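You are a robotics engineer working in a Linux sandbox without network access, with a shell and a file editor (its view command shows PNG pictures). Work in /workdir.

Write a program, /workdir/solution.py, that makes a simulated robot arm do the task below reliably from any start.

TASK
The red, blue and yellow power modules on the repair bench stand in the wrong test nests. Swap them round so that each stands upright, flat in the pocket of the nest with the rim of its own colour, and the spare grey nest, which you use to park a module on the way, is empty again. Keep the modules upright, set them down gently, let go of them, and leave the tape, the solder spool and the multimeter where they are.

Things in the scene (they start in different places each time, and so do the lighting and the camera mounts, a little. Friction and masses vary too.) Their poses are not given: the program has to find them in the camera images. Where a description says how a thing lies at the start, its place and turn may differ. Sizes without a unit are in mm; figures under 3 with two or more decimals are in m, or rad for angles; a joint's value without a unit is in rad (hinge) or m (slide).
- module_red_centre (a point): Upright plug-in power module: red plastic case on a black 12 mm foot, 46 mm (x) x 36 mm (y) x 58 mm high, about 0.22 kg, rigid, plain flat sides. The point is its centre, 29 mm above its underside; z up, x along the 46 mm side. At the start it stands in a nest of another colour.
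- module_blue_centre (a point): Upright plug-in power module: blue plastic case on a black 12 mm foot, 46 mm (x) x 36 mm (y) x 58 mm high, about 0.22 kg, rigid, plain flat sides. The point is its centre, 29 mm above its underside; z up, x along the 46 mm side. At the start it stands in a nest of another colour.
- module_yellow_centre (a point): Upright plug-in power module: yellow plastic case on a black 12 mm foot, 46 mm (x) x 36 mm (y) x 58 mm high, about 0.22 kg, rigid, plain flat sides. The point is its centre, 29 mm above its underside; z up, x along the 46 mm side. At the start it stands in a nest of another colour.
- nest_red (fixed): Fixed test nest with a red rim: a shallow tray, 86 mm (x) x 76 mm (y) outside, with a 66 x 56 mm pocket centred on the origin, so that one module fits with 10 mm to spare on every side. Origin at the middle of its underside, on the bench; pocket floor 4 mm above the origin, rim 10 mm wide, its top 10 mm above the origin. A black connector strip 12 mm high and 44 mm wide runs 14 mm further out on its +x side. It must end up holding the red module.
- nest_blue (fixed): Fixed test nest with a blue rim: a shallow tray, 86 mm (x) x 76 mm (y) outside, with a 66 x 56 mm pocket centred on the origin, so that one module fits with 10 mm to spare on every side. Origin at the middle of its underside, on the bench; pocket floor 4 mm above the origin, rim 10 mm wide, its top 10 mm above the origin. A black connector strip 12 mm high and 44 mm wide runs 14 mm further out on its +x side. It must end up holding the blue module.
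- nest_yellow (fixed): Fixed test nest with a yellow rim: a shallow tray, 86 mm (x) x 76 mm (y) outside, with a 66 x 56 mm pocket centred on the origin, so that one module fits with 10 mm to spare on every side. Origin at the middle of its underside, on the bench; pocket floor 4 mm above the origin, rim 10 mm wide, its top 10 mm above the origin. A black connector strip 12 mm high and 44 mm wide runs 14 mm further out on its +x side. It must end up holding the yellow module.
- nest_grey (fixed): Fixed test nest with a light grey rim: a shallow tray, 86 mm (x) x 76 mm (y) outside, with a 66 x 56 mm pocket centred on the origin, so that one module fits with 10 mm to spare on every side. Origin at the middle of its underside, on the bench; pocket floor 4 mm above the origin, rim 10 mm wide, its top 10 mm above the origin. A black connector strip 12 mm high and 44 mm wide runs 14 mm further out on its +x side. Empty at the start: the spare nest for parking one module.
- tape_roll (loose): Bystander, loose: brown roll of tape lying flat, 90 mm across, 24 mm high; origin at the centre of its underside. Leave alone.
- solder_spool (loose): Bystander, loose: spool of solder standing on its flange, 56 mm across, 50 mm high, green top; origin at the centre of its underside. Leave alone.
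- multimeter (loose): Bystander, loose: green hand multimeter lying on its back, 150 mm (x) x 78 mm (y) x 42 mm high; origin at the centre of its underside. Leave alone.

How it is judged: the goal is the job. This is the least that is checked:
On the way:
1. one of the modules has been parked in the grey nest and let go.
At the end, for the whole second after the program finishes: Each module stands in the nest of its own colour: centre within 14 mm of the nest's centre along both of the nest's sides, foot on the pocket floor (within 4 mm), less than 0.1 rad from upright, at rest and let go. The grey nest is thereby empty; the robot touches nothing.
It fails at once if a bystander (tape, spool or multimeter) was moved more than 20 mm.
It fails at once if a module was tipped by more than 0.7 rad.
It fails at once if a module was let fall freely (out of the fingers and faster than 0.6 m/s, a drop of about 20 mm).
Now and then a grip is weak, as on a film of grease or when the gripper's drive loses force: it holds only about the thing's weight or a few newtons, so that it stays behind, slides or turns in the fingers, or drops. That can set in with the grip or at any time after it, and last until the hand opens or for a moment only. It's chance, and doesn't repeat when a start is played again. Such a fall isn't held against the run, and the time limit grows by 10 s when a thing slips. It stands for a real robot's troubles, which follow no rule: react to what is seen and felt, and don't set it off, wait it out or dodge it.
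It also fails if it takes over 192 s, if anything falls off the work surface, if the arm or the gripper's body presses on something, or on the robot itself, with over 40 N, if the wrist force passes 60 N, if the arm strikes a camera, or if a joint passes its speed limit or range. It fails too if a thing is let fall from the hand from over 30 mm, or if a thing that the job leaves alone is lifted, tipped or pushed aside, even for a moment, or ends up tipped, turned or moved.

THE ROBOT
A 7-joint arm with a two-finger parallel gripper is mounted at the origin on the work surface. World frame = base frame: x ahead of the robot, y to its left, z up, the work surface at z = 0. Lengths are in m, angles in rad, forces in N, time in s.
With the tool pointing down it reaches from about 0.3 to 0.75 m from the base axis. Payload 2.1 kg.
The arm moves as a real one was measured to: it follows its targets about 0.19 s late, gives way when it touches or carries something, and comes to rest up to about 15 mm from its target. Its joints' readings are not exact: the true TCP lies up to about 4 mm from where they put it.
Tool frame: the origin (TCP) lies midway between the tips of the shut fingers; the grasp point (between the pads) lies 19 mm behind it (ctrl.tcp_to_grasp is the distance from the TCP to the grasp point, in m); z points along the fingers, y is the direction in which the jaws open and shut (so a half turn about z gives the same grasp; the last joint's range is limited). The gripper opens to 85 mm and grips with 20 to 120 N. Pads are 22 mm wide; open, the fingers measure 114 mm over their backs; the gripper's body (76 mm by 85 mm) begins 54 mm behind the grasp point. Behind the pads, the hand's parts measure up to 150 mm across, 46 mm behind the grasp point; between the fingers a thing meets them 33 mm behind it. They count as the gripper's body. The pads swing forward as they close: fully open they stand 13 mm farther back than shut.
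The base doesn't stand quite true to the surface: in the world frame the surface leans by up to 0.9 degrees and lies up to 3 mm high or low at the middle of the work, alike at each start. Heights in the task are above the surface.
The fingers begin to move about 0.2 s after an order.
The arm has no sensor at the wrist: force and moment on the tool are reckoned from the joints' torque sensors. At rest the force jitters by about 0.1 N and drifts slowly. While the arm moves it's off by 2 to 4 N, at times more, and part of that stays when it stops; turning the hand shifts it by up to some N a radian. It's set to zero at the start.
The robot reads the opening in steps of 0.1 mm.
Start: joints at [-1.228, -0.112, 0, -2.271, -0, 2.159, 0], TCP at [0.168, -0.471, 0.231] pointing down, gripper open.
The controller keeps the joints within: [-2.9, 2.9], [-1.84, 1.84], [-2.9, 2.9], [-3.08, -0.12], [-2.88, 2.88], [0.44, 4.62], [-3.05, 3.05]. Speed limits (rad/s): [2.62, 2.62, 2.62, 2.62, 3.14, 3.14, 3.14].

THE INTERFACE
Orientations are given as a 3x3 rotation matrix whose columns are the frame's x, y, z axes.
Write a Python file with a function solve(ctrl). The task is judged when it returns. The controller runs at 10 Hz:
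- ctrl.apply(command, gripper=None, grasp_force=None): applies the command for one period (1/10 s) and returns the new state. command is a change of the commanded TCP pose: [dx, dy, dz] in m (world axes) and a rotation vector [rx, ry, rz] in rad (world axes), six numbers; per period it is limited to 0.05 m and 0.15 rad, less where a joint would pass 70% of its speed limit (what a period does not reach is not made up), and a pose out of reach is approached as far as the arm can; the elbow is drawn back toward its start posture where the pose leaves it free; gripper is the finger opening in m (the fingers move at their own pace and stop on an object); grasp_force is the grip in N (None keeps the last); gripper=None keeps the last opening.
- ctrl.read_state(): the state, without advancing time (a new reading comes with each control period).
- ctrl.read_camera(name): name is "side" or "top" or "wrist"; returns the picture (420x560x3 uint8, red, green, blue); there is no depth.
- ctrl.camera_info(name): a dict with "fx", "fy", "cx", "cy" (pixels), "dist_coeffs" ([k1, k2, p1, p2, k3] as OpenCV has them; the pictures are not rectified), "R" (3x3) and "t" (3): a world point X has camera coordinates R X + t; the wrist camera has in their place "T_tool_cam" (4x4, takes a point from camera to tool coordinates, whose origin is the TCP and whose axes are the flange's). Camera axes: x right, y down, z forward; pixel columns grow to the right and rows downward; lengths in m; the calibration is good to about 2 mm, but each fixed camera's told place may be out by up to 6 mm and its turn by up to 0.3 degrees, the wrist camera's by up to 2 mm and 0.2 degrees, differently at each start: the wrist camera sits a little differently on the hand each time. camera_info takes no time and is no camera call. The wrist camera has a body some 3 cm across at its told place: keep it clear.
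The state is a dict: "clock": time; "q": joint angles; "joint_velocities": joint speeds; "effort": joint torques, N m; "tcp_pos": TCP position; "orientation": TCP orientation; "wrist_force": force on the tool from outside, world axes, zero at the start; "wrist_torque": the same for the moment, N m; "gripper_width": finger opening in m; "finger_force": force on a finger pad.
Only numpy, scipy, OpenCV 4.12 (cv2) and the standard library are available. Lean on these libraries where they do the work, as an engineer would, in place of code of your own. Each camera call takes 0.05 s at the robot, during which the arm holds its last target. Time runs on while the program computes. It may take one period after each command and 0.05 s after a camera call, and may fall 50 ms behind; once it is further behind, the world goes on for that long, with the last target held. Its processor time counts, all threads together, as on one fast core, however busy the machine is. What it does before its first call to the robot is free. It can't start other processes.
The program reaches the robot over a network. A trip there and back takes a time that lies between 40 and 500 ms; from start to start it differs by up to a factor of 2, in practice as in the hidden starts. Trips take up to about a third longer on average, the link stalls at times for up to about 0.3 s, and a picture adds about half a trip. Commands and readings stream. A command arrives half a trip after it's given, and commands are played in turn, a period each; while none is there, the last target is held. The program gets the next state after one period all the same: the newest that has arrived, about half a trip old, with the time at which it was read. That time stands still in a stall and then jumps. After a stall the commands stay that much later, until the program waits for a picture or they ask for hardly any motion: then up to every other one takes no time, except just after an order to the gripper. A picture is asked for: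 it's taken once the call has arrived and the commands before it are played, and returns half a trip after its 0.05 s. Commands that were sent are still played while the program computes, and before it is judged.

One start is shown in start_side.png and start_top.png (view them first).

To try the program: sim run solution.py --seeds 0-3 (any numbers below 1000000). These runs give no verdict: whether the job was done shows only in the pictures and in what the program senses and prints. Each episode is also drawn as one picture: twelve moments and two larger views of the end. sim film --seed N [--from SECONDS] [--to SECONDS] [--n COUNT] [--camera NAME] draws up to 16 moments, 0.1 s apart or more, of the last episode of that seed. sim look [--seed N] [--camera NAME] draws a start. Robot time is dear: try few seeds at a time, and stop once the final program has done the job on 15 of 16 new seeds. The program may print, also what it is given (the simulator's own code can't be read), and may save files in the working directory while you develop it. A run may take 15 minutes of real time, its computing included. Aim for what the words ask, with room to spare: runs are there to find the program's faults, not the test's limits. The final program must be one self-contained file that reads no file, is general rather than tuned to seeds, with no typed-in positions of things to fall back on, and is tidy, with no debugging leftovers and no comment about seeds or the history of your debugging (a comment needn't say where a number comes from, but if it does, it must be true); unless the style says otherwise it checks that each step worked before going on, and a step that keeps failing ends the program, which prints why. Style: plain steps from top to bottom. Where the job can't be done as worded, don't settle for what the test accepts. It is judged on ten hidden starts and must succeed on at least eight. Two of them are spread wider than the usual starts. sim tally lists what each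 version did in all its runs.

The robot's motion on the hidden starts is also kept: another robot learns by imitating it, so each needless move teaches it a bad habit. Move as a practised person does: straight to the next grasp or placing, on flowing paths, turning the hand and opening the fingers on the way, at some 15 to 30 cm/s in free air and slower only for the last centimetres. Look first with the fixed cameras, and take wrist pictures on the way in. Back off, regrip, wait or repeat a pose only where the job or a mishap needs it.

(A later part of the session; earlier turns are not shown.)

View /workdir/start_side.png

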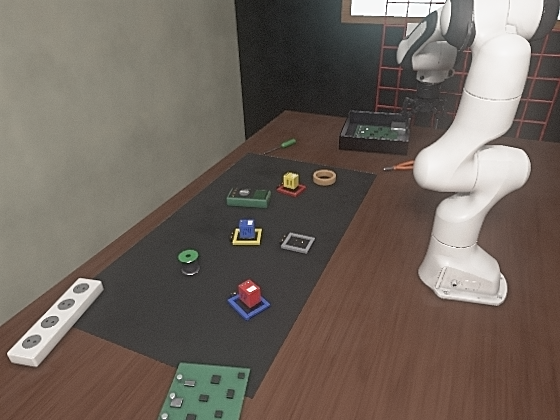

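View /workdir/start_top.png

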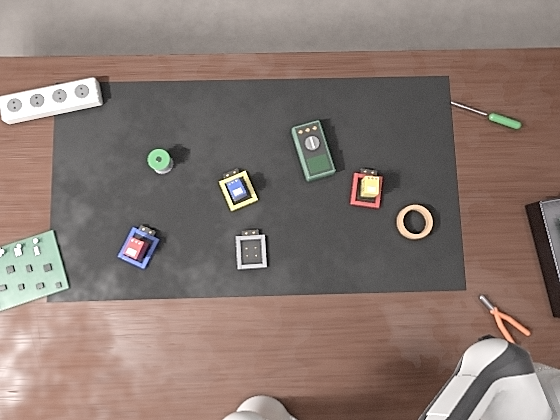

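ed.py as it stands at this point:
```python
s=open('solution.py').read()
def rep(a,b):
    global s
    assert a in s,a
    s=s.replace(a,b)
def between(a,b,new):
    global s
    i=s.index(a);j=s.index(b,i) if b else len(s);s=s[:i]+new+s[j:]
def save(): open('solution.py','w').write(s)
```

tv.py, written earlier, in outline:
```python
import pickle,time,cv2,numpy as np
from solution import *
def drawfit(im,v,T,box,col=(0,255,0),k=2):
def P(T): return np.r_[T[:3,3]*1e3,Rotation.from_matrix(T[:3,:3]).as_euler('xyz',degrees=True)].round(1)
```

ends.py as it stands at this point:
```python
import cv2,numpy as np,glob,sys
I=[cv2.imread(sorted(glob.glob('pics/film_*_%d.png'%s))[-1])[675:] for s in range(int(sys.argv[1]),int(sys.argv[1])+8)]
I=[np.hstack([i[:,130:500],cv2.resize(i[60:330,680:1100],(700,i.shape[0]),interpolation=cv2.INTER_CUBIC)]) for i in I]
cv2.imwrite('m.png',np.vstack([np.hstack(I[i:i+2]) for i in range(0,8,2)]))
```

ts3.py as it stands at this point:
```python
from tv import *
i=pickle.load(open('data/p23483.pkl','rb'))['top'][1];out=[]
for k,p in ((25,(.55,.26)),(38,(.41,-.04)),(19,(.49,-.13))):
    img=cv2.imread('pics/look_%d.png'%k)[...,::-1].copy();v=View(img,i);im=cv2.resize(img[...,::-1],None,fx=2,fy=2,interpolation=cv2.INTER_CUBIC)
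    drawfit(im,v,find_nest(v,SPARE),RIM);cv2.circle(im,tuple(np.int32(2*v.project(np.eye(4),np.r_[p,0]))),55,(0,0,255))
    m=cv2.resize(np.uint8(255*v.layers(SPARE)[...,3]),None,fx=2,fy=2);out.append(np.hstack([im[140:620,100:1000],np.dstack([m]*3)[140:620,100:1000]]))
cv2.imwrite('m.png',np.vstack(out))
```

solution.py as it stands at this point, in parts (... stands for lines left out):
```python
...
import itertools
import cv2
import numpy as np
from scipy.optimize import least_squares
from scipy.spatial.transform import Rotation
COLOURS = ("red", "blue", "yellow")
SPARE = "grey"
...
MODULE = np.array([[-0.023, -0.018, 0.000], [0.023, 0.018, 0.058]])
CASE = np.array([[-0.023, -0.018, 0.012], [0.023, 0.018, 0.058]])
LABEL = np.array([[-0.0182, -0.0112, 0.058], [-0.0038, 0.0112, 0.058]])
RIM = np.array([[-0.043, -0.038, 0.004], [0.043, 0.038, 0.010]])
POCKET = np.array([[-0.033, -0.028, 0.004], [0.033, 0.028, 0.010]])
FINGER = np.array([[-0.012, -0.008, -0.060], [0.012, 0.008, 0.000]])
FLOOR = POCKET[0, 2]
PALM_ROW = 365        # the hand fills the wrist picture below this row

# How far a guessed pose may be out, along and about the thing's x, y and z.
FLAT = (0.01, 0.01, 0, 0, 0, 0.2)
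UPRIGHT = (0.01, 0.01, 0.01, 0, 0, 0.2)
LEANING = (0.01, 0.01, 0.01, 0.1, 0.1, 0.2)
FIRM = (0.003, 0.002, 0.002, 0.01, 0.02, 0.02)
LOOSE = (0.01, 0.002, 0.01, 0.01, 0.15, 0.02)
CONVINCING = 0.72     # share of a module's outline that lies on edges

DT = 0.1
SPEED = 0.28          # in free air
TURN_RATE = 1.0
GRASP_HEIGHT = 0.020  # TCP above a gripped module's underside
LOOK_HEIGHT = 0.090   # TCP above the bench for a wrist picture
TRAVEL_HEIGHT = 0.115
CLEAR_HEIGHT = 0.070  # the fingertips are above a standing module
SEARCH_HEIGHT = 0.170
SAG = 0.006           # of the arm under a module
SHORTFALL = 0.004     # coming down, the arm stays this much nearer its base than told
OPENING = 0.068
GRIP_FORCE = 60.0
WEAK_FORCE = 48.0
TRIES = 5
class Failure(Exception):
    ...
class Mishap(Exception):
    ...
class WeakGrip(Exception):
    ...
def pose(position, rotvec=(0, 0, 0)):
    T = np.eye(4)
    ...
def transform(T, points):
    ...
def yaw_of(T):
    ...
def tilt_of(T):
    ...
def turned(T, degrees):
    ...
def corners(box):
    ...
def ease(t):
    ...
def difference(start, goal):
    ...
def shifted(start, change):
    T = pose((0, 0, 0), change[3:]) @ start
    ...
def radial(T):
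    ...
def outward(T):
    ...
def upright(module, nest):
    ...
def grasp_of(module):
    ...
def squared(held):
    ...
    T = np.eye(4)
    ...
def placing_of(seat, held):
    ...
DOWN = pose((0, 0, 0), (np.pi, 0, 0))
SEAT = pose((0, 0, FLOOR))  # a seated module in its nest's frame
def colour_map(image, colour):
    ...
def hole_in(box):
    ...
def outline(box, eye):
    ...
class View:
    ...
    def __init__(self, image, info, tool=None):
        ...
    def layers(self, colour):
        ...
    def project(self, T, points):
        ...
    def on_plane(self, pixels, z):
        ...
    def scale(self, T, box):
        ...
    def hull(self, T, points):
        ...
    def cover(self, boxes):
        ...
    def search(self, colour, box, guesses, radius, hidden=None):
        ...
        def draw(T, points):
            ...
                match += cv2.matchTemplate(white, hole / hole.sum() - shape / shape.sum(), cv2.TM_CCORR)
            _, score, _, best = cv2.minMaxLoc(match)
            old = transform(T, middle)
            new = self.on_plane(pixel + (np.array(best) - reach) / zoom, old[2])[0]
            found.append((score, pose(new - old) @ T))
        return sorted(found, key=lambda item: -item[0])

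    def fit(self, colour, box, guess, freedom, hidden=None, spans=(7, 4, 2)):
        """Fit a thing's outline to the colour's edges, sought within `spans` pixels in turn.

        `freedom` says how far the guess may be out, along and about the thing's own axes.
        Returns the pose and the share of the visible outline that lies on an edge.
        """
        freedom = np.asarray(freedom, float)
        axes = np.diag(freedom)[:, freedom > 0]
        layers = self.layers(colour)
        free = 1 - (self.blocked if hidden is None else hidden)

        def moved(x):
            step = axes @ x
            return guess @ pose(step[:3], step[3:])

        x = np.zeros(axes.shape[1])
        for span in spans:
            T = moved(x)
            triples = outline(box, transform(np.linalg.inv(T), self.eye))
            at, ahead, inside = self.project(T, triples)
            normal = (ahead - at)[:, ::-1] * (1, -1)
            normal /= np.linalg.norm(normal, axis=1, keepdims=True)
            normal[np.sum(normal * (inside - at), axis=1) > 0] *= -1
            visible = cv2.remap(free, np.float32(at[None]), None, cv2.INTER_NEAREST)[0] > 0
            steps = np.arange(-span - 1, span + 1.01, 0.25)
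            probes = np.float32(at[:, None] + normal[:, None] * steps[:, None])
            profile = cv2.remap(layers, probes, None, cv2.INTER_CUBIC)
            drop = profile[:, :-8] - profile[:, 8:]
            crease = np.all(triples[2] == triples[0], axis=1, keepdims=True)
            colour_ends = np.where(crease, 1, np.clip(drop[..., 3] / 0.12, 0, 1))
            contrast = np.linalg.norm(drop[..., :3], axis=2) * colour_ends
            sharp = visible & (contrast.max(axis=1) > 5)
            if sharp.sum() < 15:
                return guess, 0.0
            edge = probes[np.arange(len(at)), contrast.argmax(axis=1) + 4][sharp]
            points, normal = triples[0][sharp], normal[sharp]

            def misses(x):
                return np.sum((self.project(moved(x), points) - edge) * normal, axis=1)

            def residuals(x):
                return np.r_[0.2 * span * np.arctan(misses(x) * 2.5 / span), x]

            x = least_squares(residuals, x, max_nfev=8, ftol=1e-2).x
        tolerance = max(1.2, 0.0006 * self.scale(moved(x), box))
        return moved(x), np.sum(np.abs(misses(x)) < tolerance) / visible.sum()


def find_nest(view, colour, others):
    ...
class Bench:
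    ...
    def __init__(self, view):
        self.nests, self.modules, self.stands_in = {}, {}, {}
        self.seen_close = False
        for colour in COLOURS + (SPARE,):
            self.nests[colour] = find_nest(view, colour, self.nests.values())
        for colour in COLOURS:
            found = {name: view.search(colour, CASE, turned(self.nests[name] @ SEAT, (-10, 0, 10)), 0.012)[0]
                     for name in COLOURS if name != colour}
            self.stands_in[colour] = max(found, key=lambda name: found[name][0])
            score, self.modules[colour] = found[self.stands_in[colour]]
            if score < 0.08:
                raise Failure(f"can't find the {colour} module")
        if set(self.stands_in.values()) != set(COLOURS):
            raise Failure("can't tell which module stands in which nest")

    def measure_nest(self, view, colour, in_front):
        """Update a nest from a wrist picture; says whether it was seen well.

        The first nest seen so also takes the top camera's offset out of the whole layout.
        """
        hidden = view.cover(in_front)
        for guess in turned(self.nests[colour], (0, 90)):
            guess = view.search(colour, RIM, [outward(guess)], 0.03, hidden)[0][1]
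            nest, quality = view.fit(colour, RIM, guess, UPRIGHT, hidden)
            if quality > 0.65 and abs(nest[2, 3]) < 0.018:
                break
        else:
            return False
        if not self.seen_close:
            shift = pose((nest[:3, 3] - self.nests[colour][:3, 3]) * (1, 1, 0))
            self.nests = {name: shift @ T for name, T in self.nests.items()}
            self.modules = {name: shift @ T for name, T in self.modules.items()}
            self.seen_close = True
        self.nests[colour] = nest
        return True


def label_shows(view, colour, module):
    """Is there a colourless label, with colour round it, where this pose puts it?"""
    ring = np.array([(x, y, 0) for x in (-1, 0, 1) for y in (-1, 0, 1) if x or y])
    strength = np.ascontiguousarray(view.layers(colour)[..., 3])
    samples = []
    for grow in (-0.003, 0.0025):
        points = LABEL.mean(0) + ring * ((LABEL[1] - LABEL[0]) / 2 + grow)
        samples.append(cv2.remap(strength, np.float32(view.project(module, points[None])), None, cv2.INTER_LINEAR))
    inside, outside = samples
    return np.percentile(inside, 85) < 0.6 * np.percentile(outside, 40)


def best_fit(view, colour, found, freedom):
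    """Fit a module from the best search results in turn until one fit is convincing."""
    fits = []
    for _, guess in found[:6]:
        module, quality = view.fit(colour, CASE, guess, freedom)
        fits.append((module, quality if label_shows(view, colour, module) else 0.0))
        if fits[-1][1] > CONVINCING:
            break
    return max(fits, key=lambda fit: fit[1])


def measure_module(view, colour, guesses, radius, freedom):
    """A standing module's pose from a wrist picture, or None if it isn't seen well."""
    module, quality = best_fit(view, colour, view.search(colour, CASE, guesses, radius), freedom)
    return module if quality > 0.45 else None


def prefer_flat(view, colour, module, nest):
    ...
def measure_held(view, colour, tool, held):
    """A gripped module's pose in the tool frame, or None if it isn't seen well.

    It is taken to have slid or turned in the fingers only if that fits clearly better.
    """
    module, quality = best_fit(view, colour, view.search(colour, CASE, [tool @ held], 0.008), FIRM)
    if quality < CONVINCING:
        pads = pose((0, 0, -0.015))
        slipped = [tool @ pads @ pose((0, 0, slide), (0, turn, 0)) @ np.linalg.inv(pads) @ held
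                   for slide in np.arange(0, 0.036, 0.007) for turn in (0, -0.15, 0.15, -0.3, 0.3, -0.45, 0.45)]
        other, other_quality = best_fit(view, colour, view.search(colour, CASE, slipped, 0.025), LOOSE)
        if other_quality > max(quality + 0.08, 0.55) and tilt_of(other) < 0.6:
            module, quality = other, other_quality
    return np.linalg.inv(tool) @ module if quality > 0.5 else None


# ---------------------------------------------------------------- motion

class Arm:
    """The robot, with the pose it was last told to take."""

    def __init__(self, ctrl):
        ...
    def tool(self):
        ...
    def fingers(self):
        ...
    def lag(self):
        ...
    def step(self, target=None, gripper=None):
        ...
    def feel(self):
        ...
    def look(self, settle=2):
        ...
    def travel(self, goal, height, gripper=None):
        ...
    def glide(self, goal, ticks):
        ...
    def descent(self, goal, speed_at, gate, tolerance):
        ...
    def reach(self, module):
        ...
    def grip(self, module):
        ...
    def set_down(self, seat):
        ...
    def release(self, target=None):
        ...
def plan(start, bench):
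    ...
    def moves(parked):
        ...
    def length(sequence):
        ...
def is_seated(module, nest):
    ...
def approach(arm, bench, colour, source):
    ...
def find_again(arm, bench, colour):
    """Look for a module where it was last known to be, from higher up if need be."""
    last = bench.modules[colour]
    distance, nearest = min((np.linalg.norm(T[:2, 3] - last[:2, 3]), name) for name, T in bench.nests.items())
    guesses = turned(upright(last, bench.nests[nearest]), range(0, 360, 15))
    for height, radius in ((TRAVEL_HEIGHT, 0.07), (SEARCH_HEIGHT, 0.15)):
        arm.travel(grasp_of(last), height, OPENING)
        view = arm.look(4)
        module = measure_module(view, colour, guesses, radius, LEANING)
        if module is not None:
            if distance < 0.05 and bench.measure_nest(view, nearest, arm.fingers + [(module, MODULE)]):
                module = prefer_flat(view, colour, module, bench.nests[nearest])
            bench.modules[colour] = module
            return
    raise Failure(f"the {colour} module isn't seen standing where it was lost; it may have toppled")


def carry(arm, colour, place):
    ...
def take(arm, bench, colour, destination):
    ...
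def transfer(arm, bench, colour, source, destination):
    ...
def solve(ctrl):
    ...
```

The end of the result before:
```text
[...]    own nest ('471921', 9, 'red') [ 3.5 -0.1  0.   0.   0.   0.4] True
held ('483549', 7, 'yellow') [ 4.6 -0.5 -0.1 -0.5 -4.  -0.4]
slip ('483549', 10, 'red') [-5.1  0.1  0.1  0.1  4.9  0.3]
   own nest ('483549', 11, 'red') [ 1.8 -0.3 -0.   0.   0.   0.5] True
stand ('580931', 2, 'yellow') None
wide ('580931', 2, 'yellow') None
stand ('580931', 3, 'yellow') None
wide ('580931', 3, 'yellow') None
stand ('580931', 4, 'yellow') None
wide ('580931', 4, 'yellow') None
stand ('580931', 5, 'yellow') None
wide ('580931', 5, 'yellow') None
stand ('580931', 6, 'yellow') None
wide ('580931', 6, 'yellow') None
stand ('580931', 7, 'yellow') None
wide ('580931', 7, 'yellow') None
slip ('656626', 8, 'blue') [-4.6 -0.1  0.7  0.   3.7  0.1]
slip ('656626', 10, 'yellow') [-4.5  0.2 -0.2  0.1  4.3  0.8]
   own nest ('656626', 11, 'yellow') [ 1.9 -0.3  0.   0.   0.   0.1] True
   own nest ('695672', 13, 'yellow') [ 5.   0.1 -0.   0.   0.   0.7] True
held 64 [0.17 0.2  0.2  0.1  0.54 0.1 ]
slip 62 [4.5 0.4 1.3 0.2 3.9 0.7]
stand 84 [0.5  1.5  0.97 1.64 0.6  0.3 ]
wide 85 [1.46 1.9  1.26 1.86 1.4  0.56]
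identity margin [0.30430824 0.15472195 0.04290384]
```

```bash
cd /workdir; python3 - <<'E'
from ed import *
between("def label_shows(","def best_fit",'''def label_shows(view, colour, module):
    """Is there a white label, with colour round it, where this pose puts it?"""
    ring = np.array([(x, y, 0) for x in (-1, 0, 1) for y in (-1, 0, 1) if x or y])

    def sample(grow):
        points = LABEL.mean(0) + ring * ((LABEL[1] - LABEL[0]) / 2 + grow)
        pixels = np.float32(view.project(module, points[None]))
        return cv2.remap(view.layers(colour), pixels, None, cv2.INTER_LINEAR)[0]

    inside, outside = sample(-0.003), sample(0.0025)
    colourless = np.percentile(inside[:, 3], 85) < 0.6 * np.percentile(outside[:, 3], 40)
    return colourless and np.median(inside[:, :3]) > 0.55 * np.median(outside.max(axis=1))


''')
between("        for colour in COLOURS:\n            found =","    def measure_nest",'''        found = {(colour, nest): view.search(colour, CASE, turned(self.nests[nest] @ SEAT, (-10, 0, 10)), 0.012)[0]
                 for colour, nest in itertools.permutations(COLOURS, 2)}
        cycles = [list(zip(COLOURS, COLOURS[k:] + COLOURS[:k])) for k in (1, 2)]
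        self.stands_in = dict(max(cycles, key=lambda pairs: sum(found[pair][0] for pair in pairs)))
        for colour, nest in self.stands_in.items():
            score, self.modules[colour] = found[colour, nest]
            if score < 0.08:
                raise Failure(f"can't find the {colour} module")

''')
rep("self.nests, self.modules, self.stands_in = {}, {}, {}","self.nests, self.modules = {}, {}")
rep("np.where(crease, 1, np.clip(drop[..., 3] / 0.12, 0, 1))","np.where(crease, 1, np.clip(drop[..., 3] / 0.12, 0, 1 if box is RIM else 3))")
rep("view.fit(colour, CASE, guess, freedom)\n        fits","view.fit(colour, CASE, guess, freedom, spans=spans)\n        fits")
rep("def best_fit(view, colour, found, freedom):","def best_fit(view, colour, found, freedom, spans=SPANS):")
rep("spans=(7, 4, 2))","spans=SPANS)")
rep("CONVINCING = ","SPANS = (7, 4, 2)     # pixels within which an edge is sought, round by round\nCLOSE_SPANS = (11, 8, 4, 2)\nCONVINCING = ")
rep("0.008), FIRM)","0.008), FIRM, CLOSE_SPANS)")
rep("0.025), LOOSE)","0.025), LOOSE, CLOSE_SPANS)")
save()
E
OPENBLAS_NUM_THREADS=1 python3 tb.py | grep -v "None$" ; OPENBLAS_NUM_THREADS=1 python3 tb.py | grep "None$" | cut -d"'" -f2,3 | sort | uniq -c; python3 - <<'E'
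from tv import *
i=pickle.load(open('data/p23483.pkl','rb'))['top'][1];R=[]
for k in range(5,57):
    b=Bench(View(cv2.imread('pics/look_%d.png'%k)[...,::-1].copy(),i));assert b.stands_in['red']=='blue'
    R+=[P(np.linalg.inv(b.nests[n])@b.modules[c]) for c,n in b.stands_in.items()]
print(np.abs(R).max(0))
E
```

```text
slip ('116666', 6, 'yellow') [-5.5  0.1  0.  -0.1  5.2  0.7]
   own nest ('116666', 9, 'red') [-0.2 -1.4  0.   0.   0.  -0.9] True
slip ('199218', 6, 'red') [-4.   0.4 -0.7  0.2  3.7  0.7]
   own nest ('199218', 9, 'blue') [ 3.3  2.2 -0.   0.   0.   0.9] True
slip ('234839', 4, 'red') [-3.8  0.   0.4  0.   3.4  0.3]
slip ('234839', 6, 'blue') [-4.1 -0.   0.7 -0.   3.5 -0.1]
slip ('235334', 6, 'yellow') [-4.3 -0.   0.8  0.1  3.5  0.6]
   own nest ('235334', 9, 'red') [3.4 1.8 0.  0.  0.  2. ] True
slip ('270784', 4, 'red') [-4.6  0.1  0.1  0.1  4.1 -0. ]
slip ('270784', 6, 'blue') [-4.2 -0.3  1.6  0.   3.2 -0.3]
   own nest ('270784', 9, 'yellow') [ 3.6 -0.9 -4.2 -1.5 -0.5  0.5] True
wide ('350848', 5, 'blue') [ 0.  -4.8  0.9 -4.5 -0.4 -1.2]
slip ('360043', 8, 'yellow') [-4.2  0.2 -1.1  0.   4.1  0.6]
held ('377761', 5, 'yellow') [-4.2  0.4 -0.8  0.2  3.9  0.9]
slip ('377761', 5, 'yellow') [-4.2  0.5 -0.9  0.2  3.9  1. ]
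slip ('377761', 9, 'blue') [-4.4  0.1  0.3  0.1  3.8  0.4]
   own nest ('426735', 9, 'yellow') [ 1.2 -1.4 -0.   0.   0.  -1.2] True
stand ('466206', 9, 'red') [ -11.5   -2.2    0.8    2.4    4.9 -179.1]
wide ('466206', 9, 'red') [ -11.4   -1.1    0.4    1.2    5.1 -179.3]
   own nest ('466206', 9, 'red') [ 1.7 -0.8  0.   0.   0.   1.3] True
held ('466206', 10, 'red') [ 33.1   0.   35.2   0.2 -42.2  -0.8]
wide ('466206', 12, 'red') [-52.    4.5   7.7  -2.7   2.8 177.7]
slip ('471921', 4, 'blue') [ 4.1 -0.4  2.3 -0.1 -4.8 -0.5]
slip ('471921', 6, 'yellow') [ 18.    0.    8.3   0.1 -18.8  -0.4]
   own nest ('471921', 9, 'red') [ 3.4 -0.2  0.   0.   0.   0.1] True
slip ('483549', 5, 'blue') [-4.1  0.2 -0.6 -0.   3.8  0.7]
slip ('483549', 10, 'red') [-5.2  0.   0.2  0.1  4.9  0.1]
   own nest ('483549', 11, 'red') [ 1.8 -0.4  0.   0.   0.   0.9] True
slip ('656626', 8, 'blue') [-4.6 -0.1  0.7  0.   3.7  0.2]
   own nest ('656626', 11, 'yellow') [ 2.  -0.5  0.   0.   0.   0.6] True
held ('695672', 6, 'red') [-4.5  0.5 -1.5  0.3  5.4  0.8]
   own nest ('695672', 13, 'yellow') [ 5.   0.1 -0.   0.   0.   0.9] True
held 64 [0.47 0.3  0.94 0.27 0.81 0.4 ]
slip 62 [4.29 0.4  1.2  0.2  3.89 0.6 ]
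stand 84 [0.6  1.44 1.57 1.64 0.6  0.57]
wide 85 [1.7  2.16 1.76 2.1  1.52 0.7 ]
      2 404359', 5, 
      2 404359', 6, 
      1 466206', 10, 
      2 466206', 11, 
      1 466206', 12, 
      2 580931', 2, 
      2 580931', 3, 
      2 580931', 4, 
      2 580931', 5, 
      2 580931', 6, 
      2 580931', 7, 
[ 6.5  6.9  4.   0.   0.  10. ]
```

```bash
cd /workdir; python3 - <<'E'
from ed import *
rep("0, 1 if box is RIM else 3))","0, 1))")
rep("SPANS = (7, 4, 2)     # pixels within which an edge is sought, round by round\nCLOSE_SPANS = (11, 8, 4, 2)\n","")
rep(", CLOSE_SPANS)",")")
rep("found, freedom, spans=SPANS)","found, freedom)")
rep("freedom, spans=spans)","freedom)")
rep("spans=SPANS","spans=(7, 4, 2)")
rep('''            module, quality = other, other_quality
    return np.linalg.inv(tool) @ module if quality > 0.5 else None
''','''            module, quality = other, other_quality
    if quality < 0.5:
        return None

    # The foot's lower edge can pass for the case's, so the leans to either side are tried too.
    lid = pose(LABEL.mean(0))
    leans = [module @ lid @ pose((0, 0, 0), (0, lean, 0)) @ np.linalg.inv(lid) for lean in (0, -0.07, 0.07)]
    module, _ = max((view.fit(colour, CASE, T, LOOSE, spans=(3, 2)) for T in leans), key=lambda fit: fit[1])
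    return np.linalg.inv(tool) @ module
''')
rep("return module if quality > 0.45 else None","return module if quality > 0.5 else None")
save()
E
sed -i "s/^    if abs(d\[:2\]).*/    if abs(d[:2]).max()>3.5 or abs(d[2])>5 or abs(d[3:]).max()>4 or (kind in ('held','slip') and tilt_of(T)>.045):print(kind,tag,d,'world tilt %.1f'%np.degrees(tilt_of(T)))/" tb.py
cat >> tb.py <<'E'
print(sorted(Q)[:40])
E
sed -i "s/^def cmp/import solution\nQ=[];ob=solution.best_fit\ndef bf(v,c,f,fr):\n    r=ob(v,c,f,fr)\n    if fr in (UPRIGHT,LEANING):Q.append(int(100*r[1]))\n    return r\nsolution.best_fit=bf\ndef cmp/" tb.py
OPENBLAS_NUM_THREADS=1 python3 tb.py | grep -v "own nest.*True"
```

```text
held ('199218', 4, 'yellow') [-0.8 -0.1 -0.5 -0.2  1.1  0.1] world tilt 3.6
held ('234839', 2, 'yellow') [ 0.2  0.1 -1.4 -0.3  0.5 -0. ] world tilt 3.4
slip ('234839', 2, 'yellow') [ 0.2  0.2 -1.3 -0.3  0.5 -0. ] world tilt 3.3
slip ('235334', 6, 'yellow') [-4.3 -0.1  0.3  0.   3.8  0.8] world tilt 4.0
held ('350848', 2, 'yellow') [-1.4 -0.1 -0.4 -0.1  1.5  0. ] world tilt 3.1
slip ('350848', 2, 'yellow') [-1.4 -0.2 -0.3 -0.2  1.5 -0.1] world tilt 3.0
slip ('377761', 5, 'yellow') [-4.4  0.  -0.   0.1  4.   0.9] world tilt 3.4
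held ('377761', 7, 'red') [ 3.9 -0.2 -0.8 -0.8 -2.9 -0. ] world tilt 1.5
slip ('377761', 7, 'red') [ 3.8  0.2 -0.9 -0.5 -2.7  0.6] world tilt 1.2
stand ('404359', 5, 'yellow') None
wide ('404359', 5, 'yellow') None
stand ('404359', 6, 'yellow') None
wide ('404359', 6, 'yellow') None
held ('426735', 4, 'red') [ 3.7 -0.4 -0.3 -0.4 -3.  -0. ] world tilt 0.9
slip ('426735', 4, 'red') [ 3.8  0.  -0.5  0.  -2.9  0.2] world tilt 0.5
stand ('466206', 9, 'red') [ -11.3   -2.3    0.7    2.4    4.9 -179.1] world tilt 0.0
wide ('466206', 9, 'red') [ -10.8   -1.1    0.     1.2    5.7 -179.3] world tilt 1.4
held ('466206', 10, 'red') [ 33.9   0.   35.2   0.1 -43.2  -0.5] world tilt 4.2
slip ('466206', 10, 'red') None
stand ('466206', 11, 'red') None
wide ('466206', 11, 'red') None
stand ('466206', 12, 'red') None
wide ('466206', 12, 'red') [-51.9   3.4  11.5  -2.4   3.1 177.8] world tilt 3.6
held ('471921', 8, 'red') [ 0.9 -0.1 -0.1 -0.1 -0.9 -0.1] world tilt 7.0
slip ('471921', 8, 'red') [ 1.  -0.1 -0.1 -0.1 -0.9 -0.1] world tilt 7.0
held ('483549', 7, 'yellow') [-0.1 -0.7  0.5 -0.7 -0.1 -0.2] world tilt 4.3
slip ('483549', 7, 'yellow') [-0.2 -0.5  0.6 -0.4 -0.1 -0.5] world tilt 4.2
held ('564506', 4, 'red') [-1.  -0.5  0.6 -0.3  0.7  0. ] world tilt 3.2
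stand ('580931', 2, 'yellow') None
wide ('580931', 2, 'yellow') None
stand ('580931', 3, 'yellow') None
wide ('580931', 3, 'yellow') None
stand ('580931', 4, 'yellow') None
wide ('580931', 4, 'yellow') None
stand ('580931', 5, 'yellow') None
wide ('580931', 5, 'yellow') None
stand ('580931', 6, 'yellow') None
wide ('580931', 6, 'yellow') None
stand ('580931', 7, 'yellow') None
wide ('580931', 7, 'yellow') None
held 64 [1.4  0.4  0.8  0.3  1.37 0.3 ]
slip 62 [1.95 0.3  1.09 0.2  1.5  0.4 ]
stand 84 [0.5  1.5  0.97 1.64 0.6  0.3 ]
wide 85 [1.46 1.9  1.26 1.86 1.4  0.56]
[0, 0, 0, 0, 0, 0, 0, 0, 0, 0, 0, 0, 0, 0, 0, 0, 0, 0, 29, 51, 62, 66, 67, 68, 69, 70, 70, 70, 70, 71, 72, 73, 73, 73, 74, 74, 74, 75, 75, 75]
```

```bash
cd /workdir; python3 - <<'E'
from ed import *
rep("    return module if quality > 0.5 else None","    return module if quality > (0.55 if freedom is LEANING else 0.45) else None")
rep("where it was lost; it may","where it last was; it may")
save()
E
python3 -m pyflakes solution.py 2>&1 | head -3; sed -n '/^def find_nest/,/^class Arm/p' solution.py; sim run solution.py --seeds 1015 | grep -v drawn; sim run solution.py --seeds 2000-2003 | grep -v drawn; sim run solution.py --seeds 2004-2007 | grep -v drawn; python3 ends.py 2000
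```

View /workdir/m.png

```text
def find_nest(view, colour, others):
    """A nest's pose from the top picture. The others are masked, as a pale rim can pass for grey."""
    guesses = turned(pose(view.on_plane(view.centre, 0.0)[0]), range(-45, 45, 10))
    score, rough = view.search(colour, RIM, guesses, 0.55, view.cover((T, RIM) for T in others))[0]
    if score < 0.08:
        raise Failure(f"can't find the {colour} nest")
    options = []
    for turn in (0, 90):
        score, near = view.search(colour, RIM, turned(rough, (turn - 5, turn, turn + 5)), 0.008)[0]
        nest, quality = view.fit(colour, RIM, near, FLAT, spans=(2, 1.5))
        options.append((score * quality, outward(nest)))
    return max(options, key=lambda option: option[0])[1]


class Bench:
    """What is known of the nests and the modules; starts from the top picture."""

    def __init__(self, view):
        self.nests, self.modules = {}, {}
        self.seen_close = False
        for colour in COLOURS + (SPARE,):
            self.nests[colour] = find_nest(view, colour, self.nests.values())
        found = {(colour, nest): view.search(colour, CASE, turned(self.nests[nest] @ SEAT, (-10, 0, 10)), 0.012)[0]
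                 for colour, nest in itertools.permutations(COLOURS, 2)}
        cycles = [list(zip(COLOURS, COLOURS[k:] + COLOURS[:k])) for k in (1, 2)]
        self.stands_in = dict(max(cycles, key=lambda pairs: sum(found[pair][0] for pair in pairs)))
        for colour, nest in self.stands_in.items():
            score, self.modules[colour] = found[colour, nest]
            if score < 0.08:
                raise Failure(f"can't find the {colour} module")

    def measure_nest(self, view, colour, in_front):
        """Update a nest from a wrist picture; says whether it was seen well.

        The first nest seen so also takes the top camera's offset out of the whole layout.
        """
        hidden = view.cover(in_front)
        for guess in turned(self.nests[colour], (0, 90)):
            guess = view.search(colour, RIM, [outward(guess)], 0.03, hidden)[0][1]
            nest, quality = view.fit(colour, RIM, guess, UPRIGHT, hidden)
            if quality > 0.65 and abs(nest[2, 3]) < 0.018:
                break
        else:
            return False
        if not self.seen_close:
            shift = pose((nest[:3, 3] - self.nests[colour][:3, 3]) * (1, 1, 0))
            self.nests = {name: shift @ T for name, T in self.nests.items()}
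            self.modules = {name: shift @ T for name, T in self.modules.items()}
            self.seen_close = True
        self.nests[colour] = nest
        return True


def label_shows(view, colour, module):
    """Is there a white label, with colour round it, where this pose puts it?"""
    ring = np.array([(x, y, 0) for x in (-1, 0, 1) for y in (-1, 0, 1) if x or y])

    def sample(grow):
        points = LABEL.mean(0) + ring * ((LABEL[1] - LABEL[0]) / 2 + grow)
        pixels = np.float32(view.project(module, points[None]))
        return cv2.remap(view.layers(colour), pixels, None, cv2.INTER_LINEAR)[0]

    inside, outside = sample(-0.003), sample(0.0025)
    colourless = np.percentile(inside[:, 3], 85) < 0.6 * np.percentile(outside[:, 3], 40)
    return colourless and np.median(inside[:, :3]) > 0.55 * np.median(outside.max(axis=1))


def best_fit(view, colour, found, freedom):
    """Fit a module from the best search results in turn until one fit is convincing."""
    fits = []
    for _, guess in found[:6]:
        module, quality = view.fit(colour, CASE, guess, freedom)
        fits.append((module, quality if label_shows(view, colour, module) else 0.0))
        if fits[-1][1] > CONVINCING:
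            break
    return max(fits, key=lambda fit: fit[1])


def measure_module(view, colour, guesses, radius, freedom):
    """A standing module's pose from a wrist picture, or None if it isn't seen well."""
    module, quality = best_fit(view, colour, view.search(colour, CASE, guesses, radius), freedom)
    return module if quality > (0.55 if freedom is LEANING else 0.45) else None


def prefer_flat(view, colour, module, nest):
    """The module's pose flat on a nest's floor, if that fits about as well as a leaning one."""
    guess = view.search(colour, CASE, [upright(module, nest)], 0.008)[0][1]
    flat, quality = view.fit(colour, CASE, guess, FLAT)
    return flat if quality > view.fit(colour, CASE, module, LEANING)[1] - 0.12 else module


def measure_held(view, colour, tool, held):
    """A gripped module's pose in the tool frame, or None if it isn't seen well.

    It is taken to have slid or turned in the fingers only if that fits clearly better.
    """
    module, quality = best_fit(view, colour, view.search(colour, CASE, [tool @ held], 0.008), FIRM)
    if quality < CONVINCING:
        pads = pose((0, 0, -0.015))
        slipped = [tool @ pads @ pose((0, 0, slide), (0, turn, 0)) @ np.linalg.inv(pads) @ held
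                   for slide in np.arange(0, 0.036, 0.007) for turn in (0, -0.15, 0.15, -0.3, 0.3, -0.45, 0.45)]
        other, other_quality = best_fit(view, colour, view.search(colour, CASE, slipped, 0.025), LOOSE)
        if other_quality > max(quality + 0.08, 0.55) and tilt_of(other) < 0.6:
            module, quality = other, other_quality
    if quality < 0.5:
        return None

    # The foot's lower edge can pass for the case's, so the leans to either side are tried too.
    lid = pose(LABEL.mean(0))
    leans = [module @ lid @ pose((0, 0, 0), (0, lean, 0)) @ np.linalg.inv(lid) for lean in (0, -0.07, 0.07)]
    module, _ = max((view.fit(colour, CASE, T, LOOSE, spans=(3, 2)) for T in leans), key=lambda fit: fit[1])
    return np.linalg.inv(tool) @ module


# ---------------------------------------------------------------- motion

class Arm:
seed 1015: ran (50.56 s, 0.62 s of it while the program computed)
  peaks (forces smoothed over 0.04 s; joint_speed as a share of its limit): {'wrist_N': 9.39, 'joint_speed': 0.45}
  printed:
    red module stands in the grey nest, 3 mm from its centre
    blue module stands in the blue nest, 2 mm from its centre
    yellow module stands in the yellow nest, 1 mm from its centre
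    red module stands in the red nest, 2 mm from its centre
1 run
seed 2000: ran (46.08 s, 0.62 s of it while the program computed)
  peaks (forces smoothed over 0.04 s; joint_speed as a share of its limit): {'wrist_N': 11.15, 'joint_speed': 0.32}
  printed:
    red module stands in the grey nest, 0 mm from its centre
    blue module stands in the blue nest, 1 mm from its centre
    yellow module stands in the yellow nest, 2 mm from its centre
    red module stands in the red nest, 3 mm from its centre
seed 2001: ran (52.36 s, 0.73 s of it while the program computed)
  peaks (forces smoothed over 0.04 s; joint_speed as a share of its limit): {'wrist_N': 8.49, 'joint_speed': 0.43}
  printed:
    red module stands in the grey nest, 2 mm from its centre
    blue module stands in the blue nest, 1 mm from its centre
    yellow module stands in the yellow nest, 0 mm from its centre
    red module stands in the red nest, 2 mm from its centre
seed 2002: ran (52.33 s, 0.9 s of it while the program computed)
  peaks (forces smoothed over 0.04 s; joint_speed as a share of its limit): {'wrist_N': 9.13, 'joint_speed': 0.23}
  printed:
    yellow module stands in the grey nest, 3 mm from its centre
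    red module stands in the red nest, 3 mm from its centre
    blue module: the grip went weak
    blue module stands in the blue nest, 3 mm from its centre
    yellow module stands in the yellow nest, 1 mm from its centre
seed 2003: ran (73.11 s, 1.36 s of it while the program computed)
  peaks (forces smoothed over 0.04 s; joint_speed as a share of its limit): {'wrist_N': 9.74, 'joint_speed': 0.37}
  printed:
    red module stands in the grey nest, 3 mm from its centre
    blue module stands in the blue nest, 2 mm from its centre
    yellow module stands in the yellow nest, 0 mm from its centre
    red module: the fingers didn't close on it
    red module stands in the red nest, 3 mm from its centre
4 run
seed 2004: ran (55.35 s, 0.81 s of it while the program computed)
  peaks (forces smoothed over 0.04 s; joint_speed as a share of its limit): {'wrist_N': 8.77, 'joint_speed': 0.36}
  printed:
    red module stands in the grey nest, 2 mm from its centre
    blue module stands in the blue nest, 1 mm from its centre
    yellow module stands in the yellow nest, 1 mm from its centre
    red module stands in the red nest, 4 mm from its centre
seed 2005: ran (54.03 s, 0.83 s of it while the program computed)
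  peaks (forces smoothed over 0.04 s; joint_speed as a share of its limit): {'wrist_N': 8.84, 'joint_speed': 0.24}
  printed:
    blue module stands in the grey nest, 1 mm from its centre
    yellow module stands in the yellow nest, 2 mm from its centre
    red module stands in the red nest, 3 mm from its centre
    blue module stands in the blue nest, 3 mm from its centre
seed 2006: ran (51.65 s, 0.61 s of it while the program computed)
  peaks (forces smoothed over 0.04 s; joint_speed as a share of its limit): {'wrist_N': 9.37, 'joint_speed': 0.34}
  printed:
    yellow module stands in the grey nest, 3 mm from its centre
    red module stands in the red nest, 1 mm from its centre
    blue module stands in the blue nest, 4 mm from its centre
    yellow module stands in the yellow nest, 2 mm from its centre
seed 2007: ran (49.87 s, 0.85 s of it while the program computed)
  peaks (forces smoothed over 0.04 s; joint_speed as a share of its limit): {'wrist_N': 10.03, 'joint_speed': 0.44}
  printed:
    red module stands in the grey nest, 1 mm from its centre
    blue module stands in the blue nest, 3 mm from its centre
    yellow module stands in the yellow nest, 2 mm from its centre
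    red module stands in the red nest, 1 mm from its centre
4 run
```

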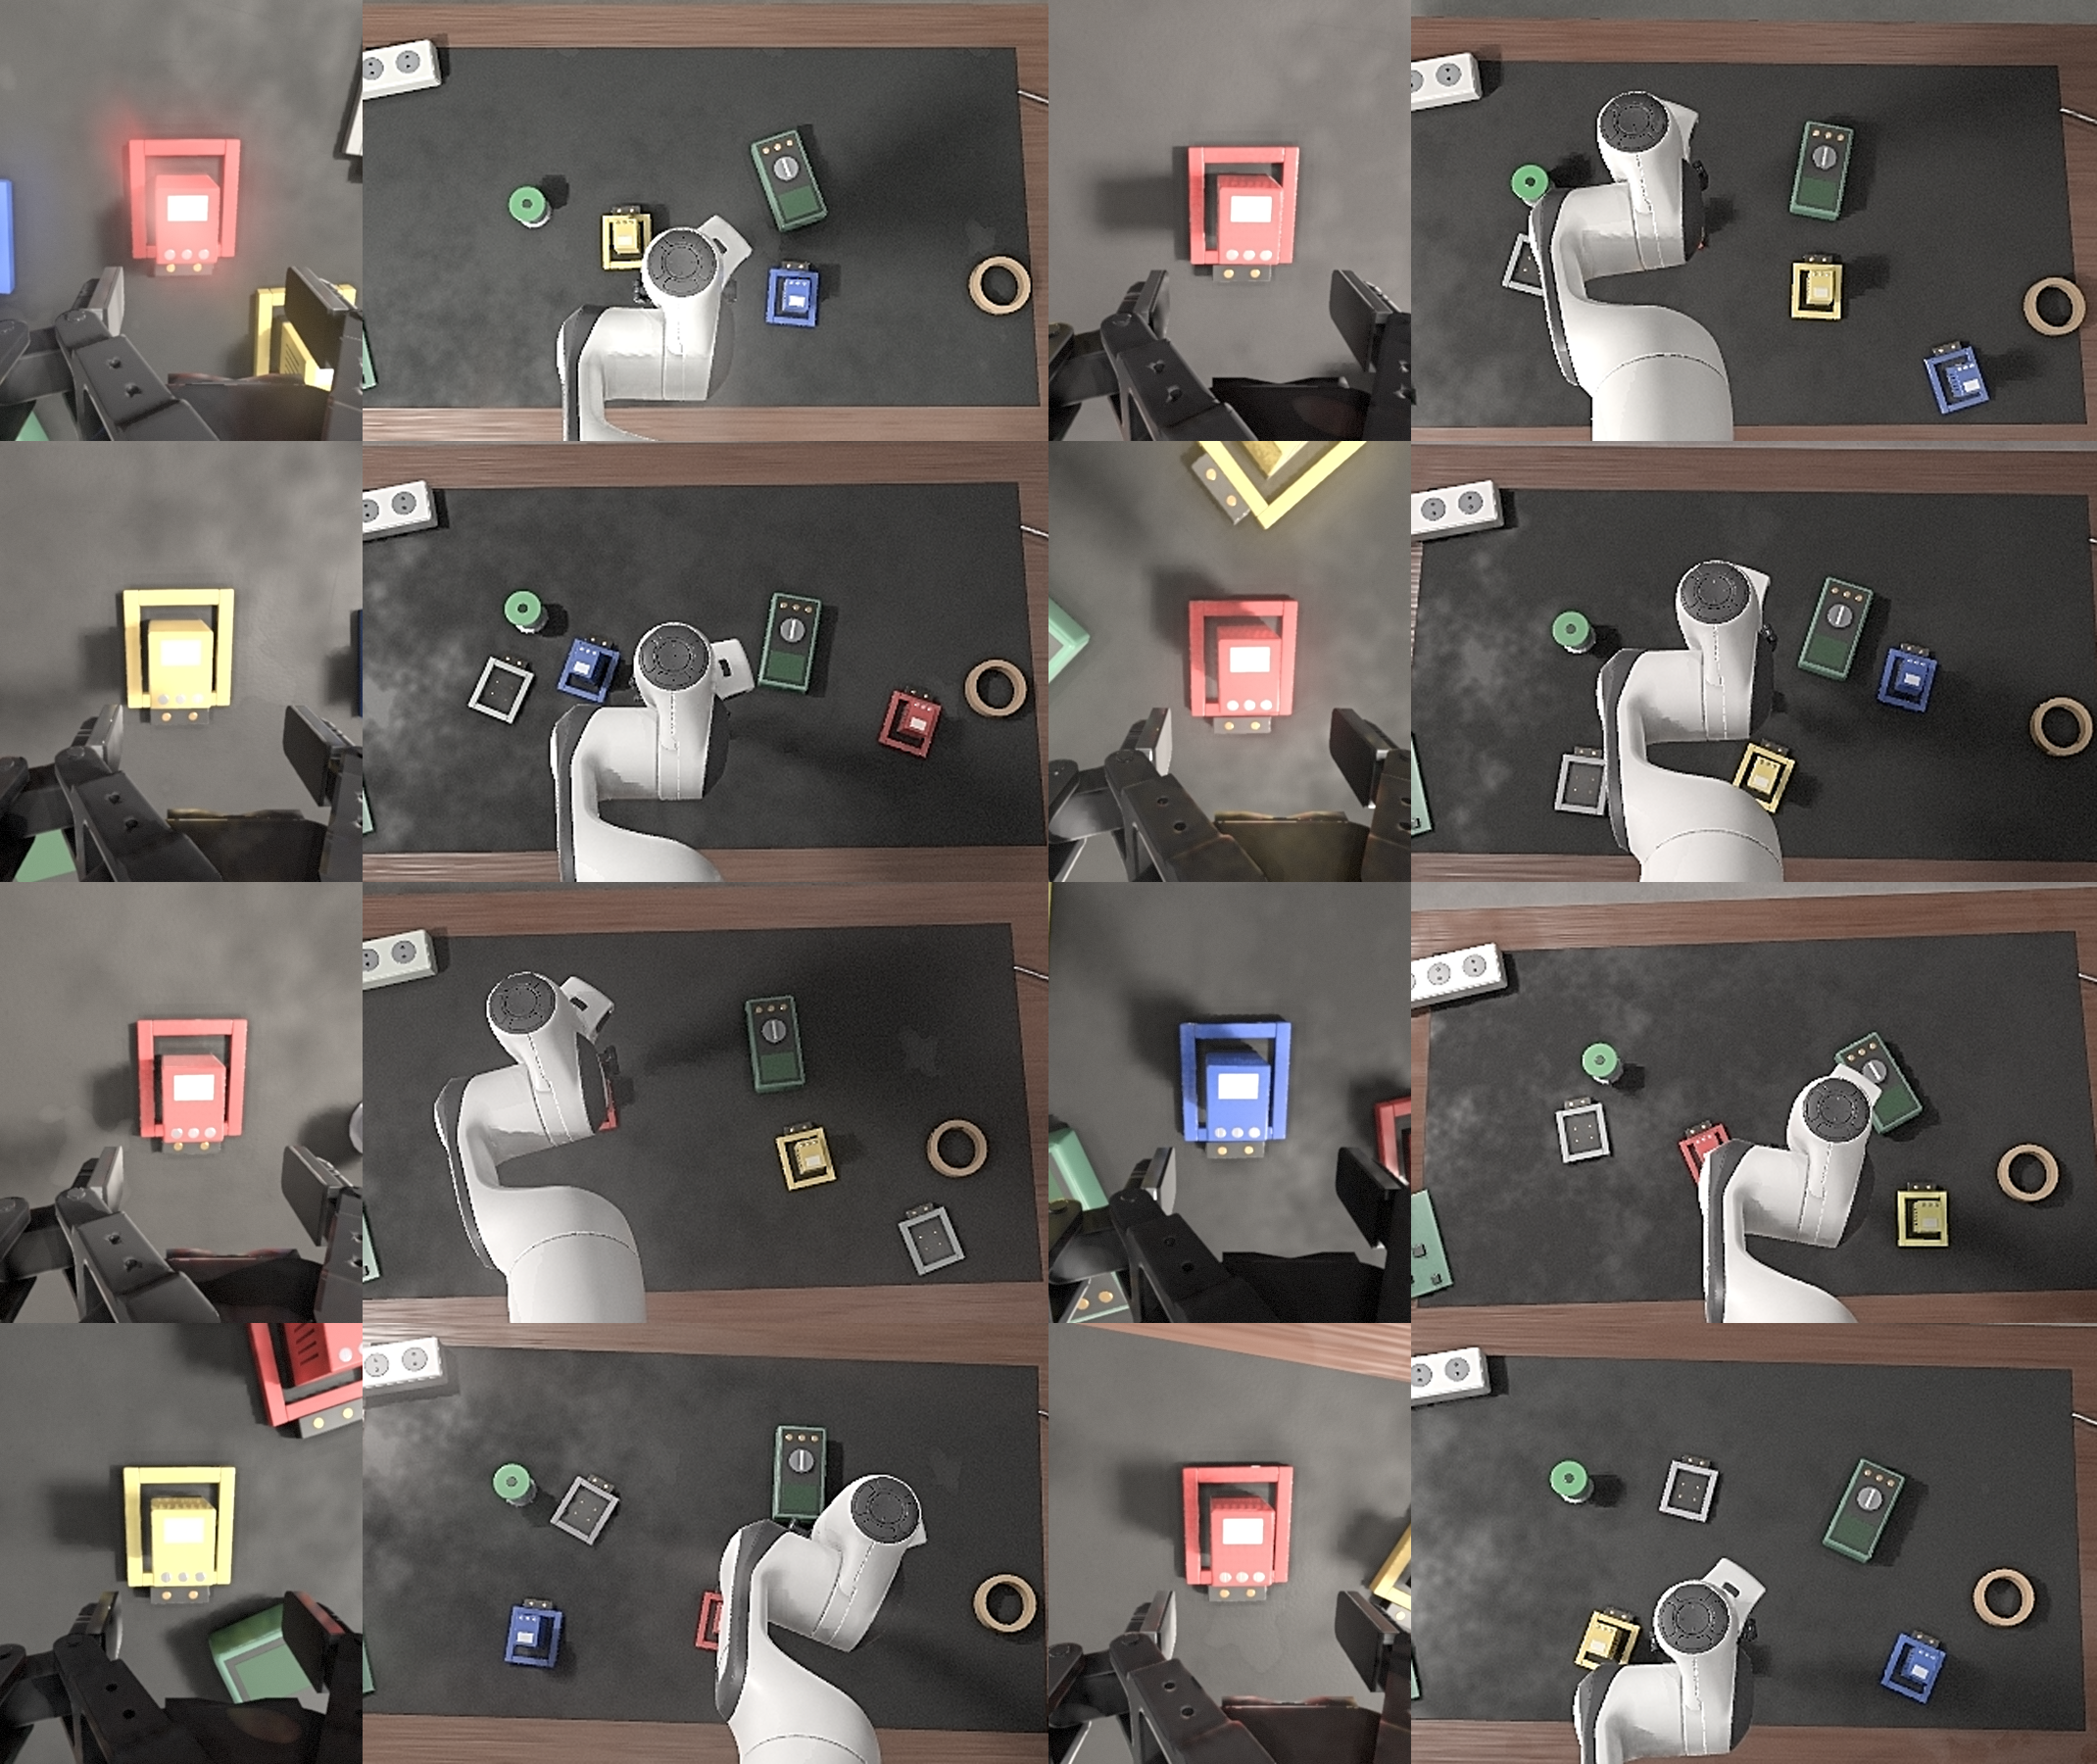

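```bash
cd /workdir; p=$(sim film --seed 2003 --from 39 --to 69 --n 16 --camera wrist | grep -o '/workdir.*png'); cp $p m.png
```

View /workdir/m.png

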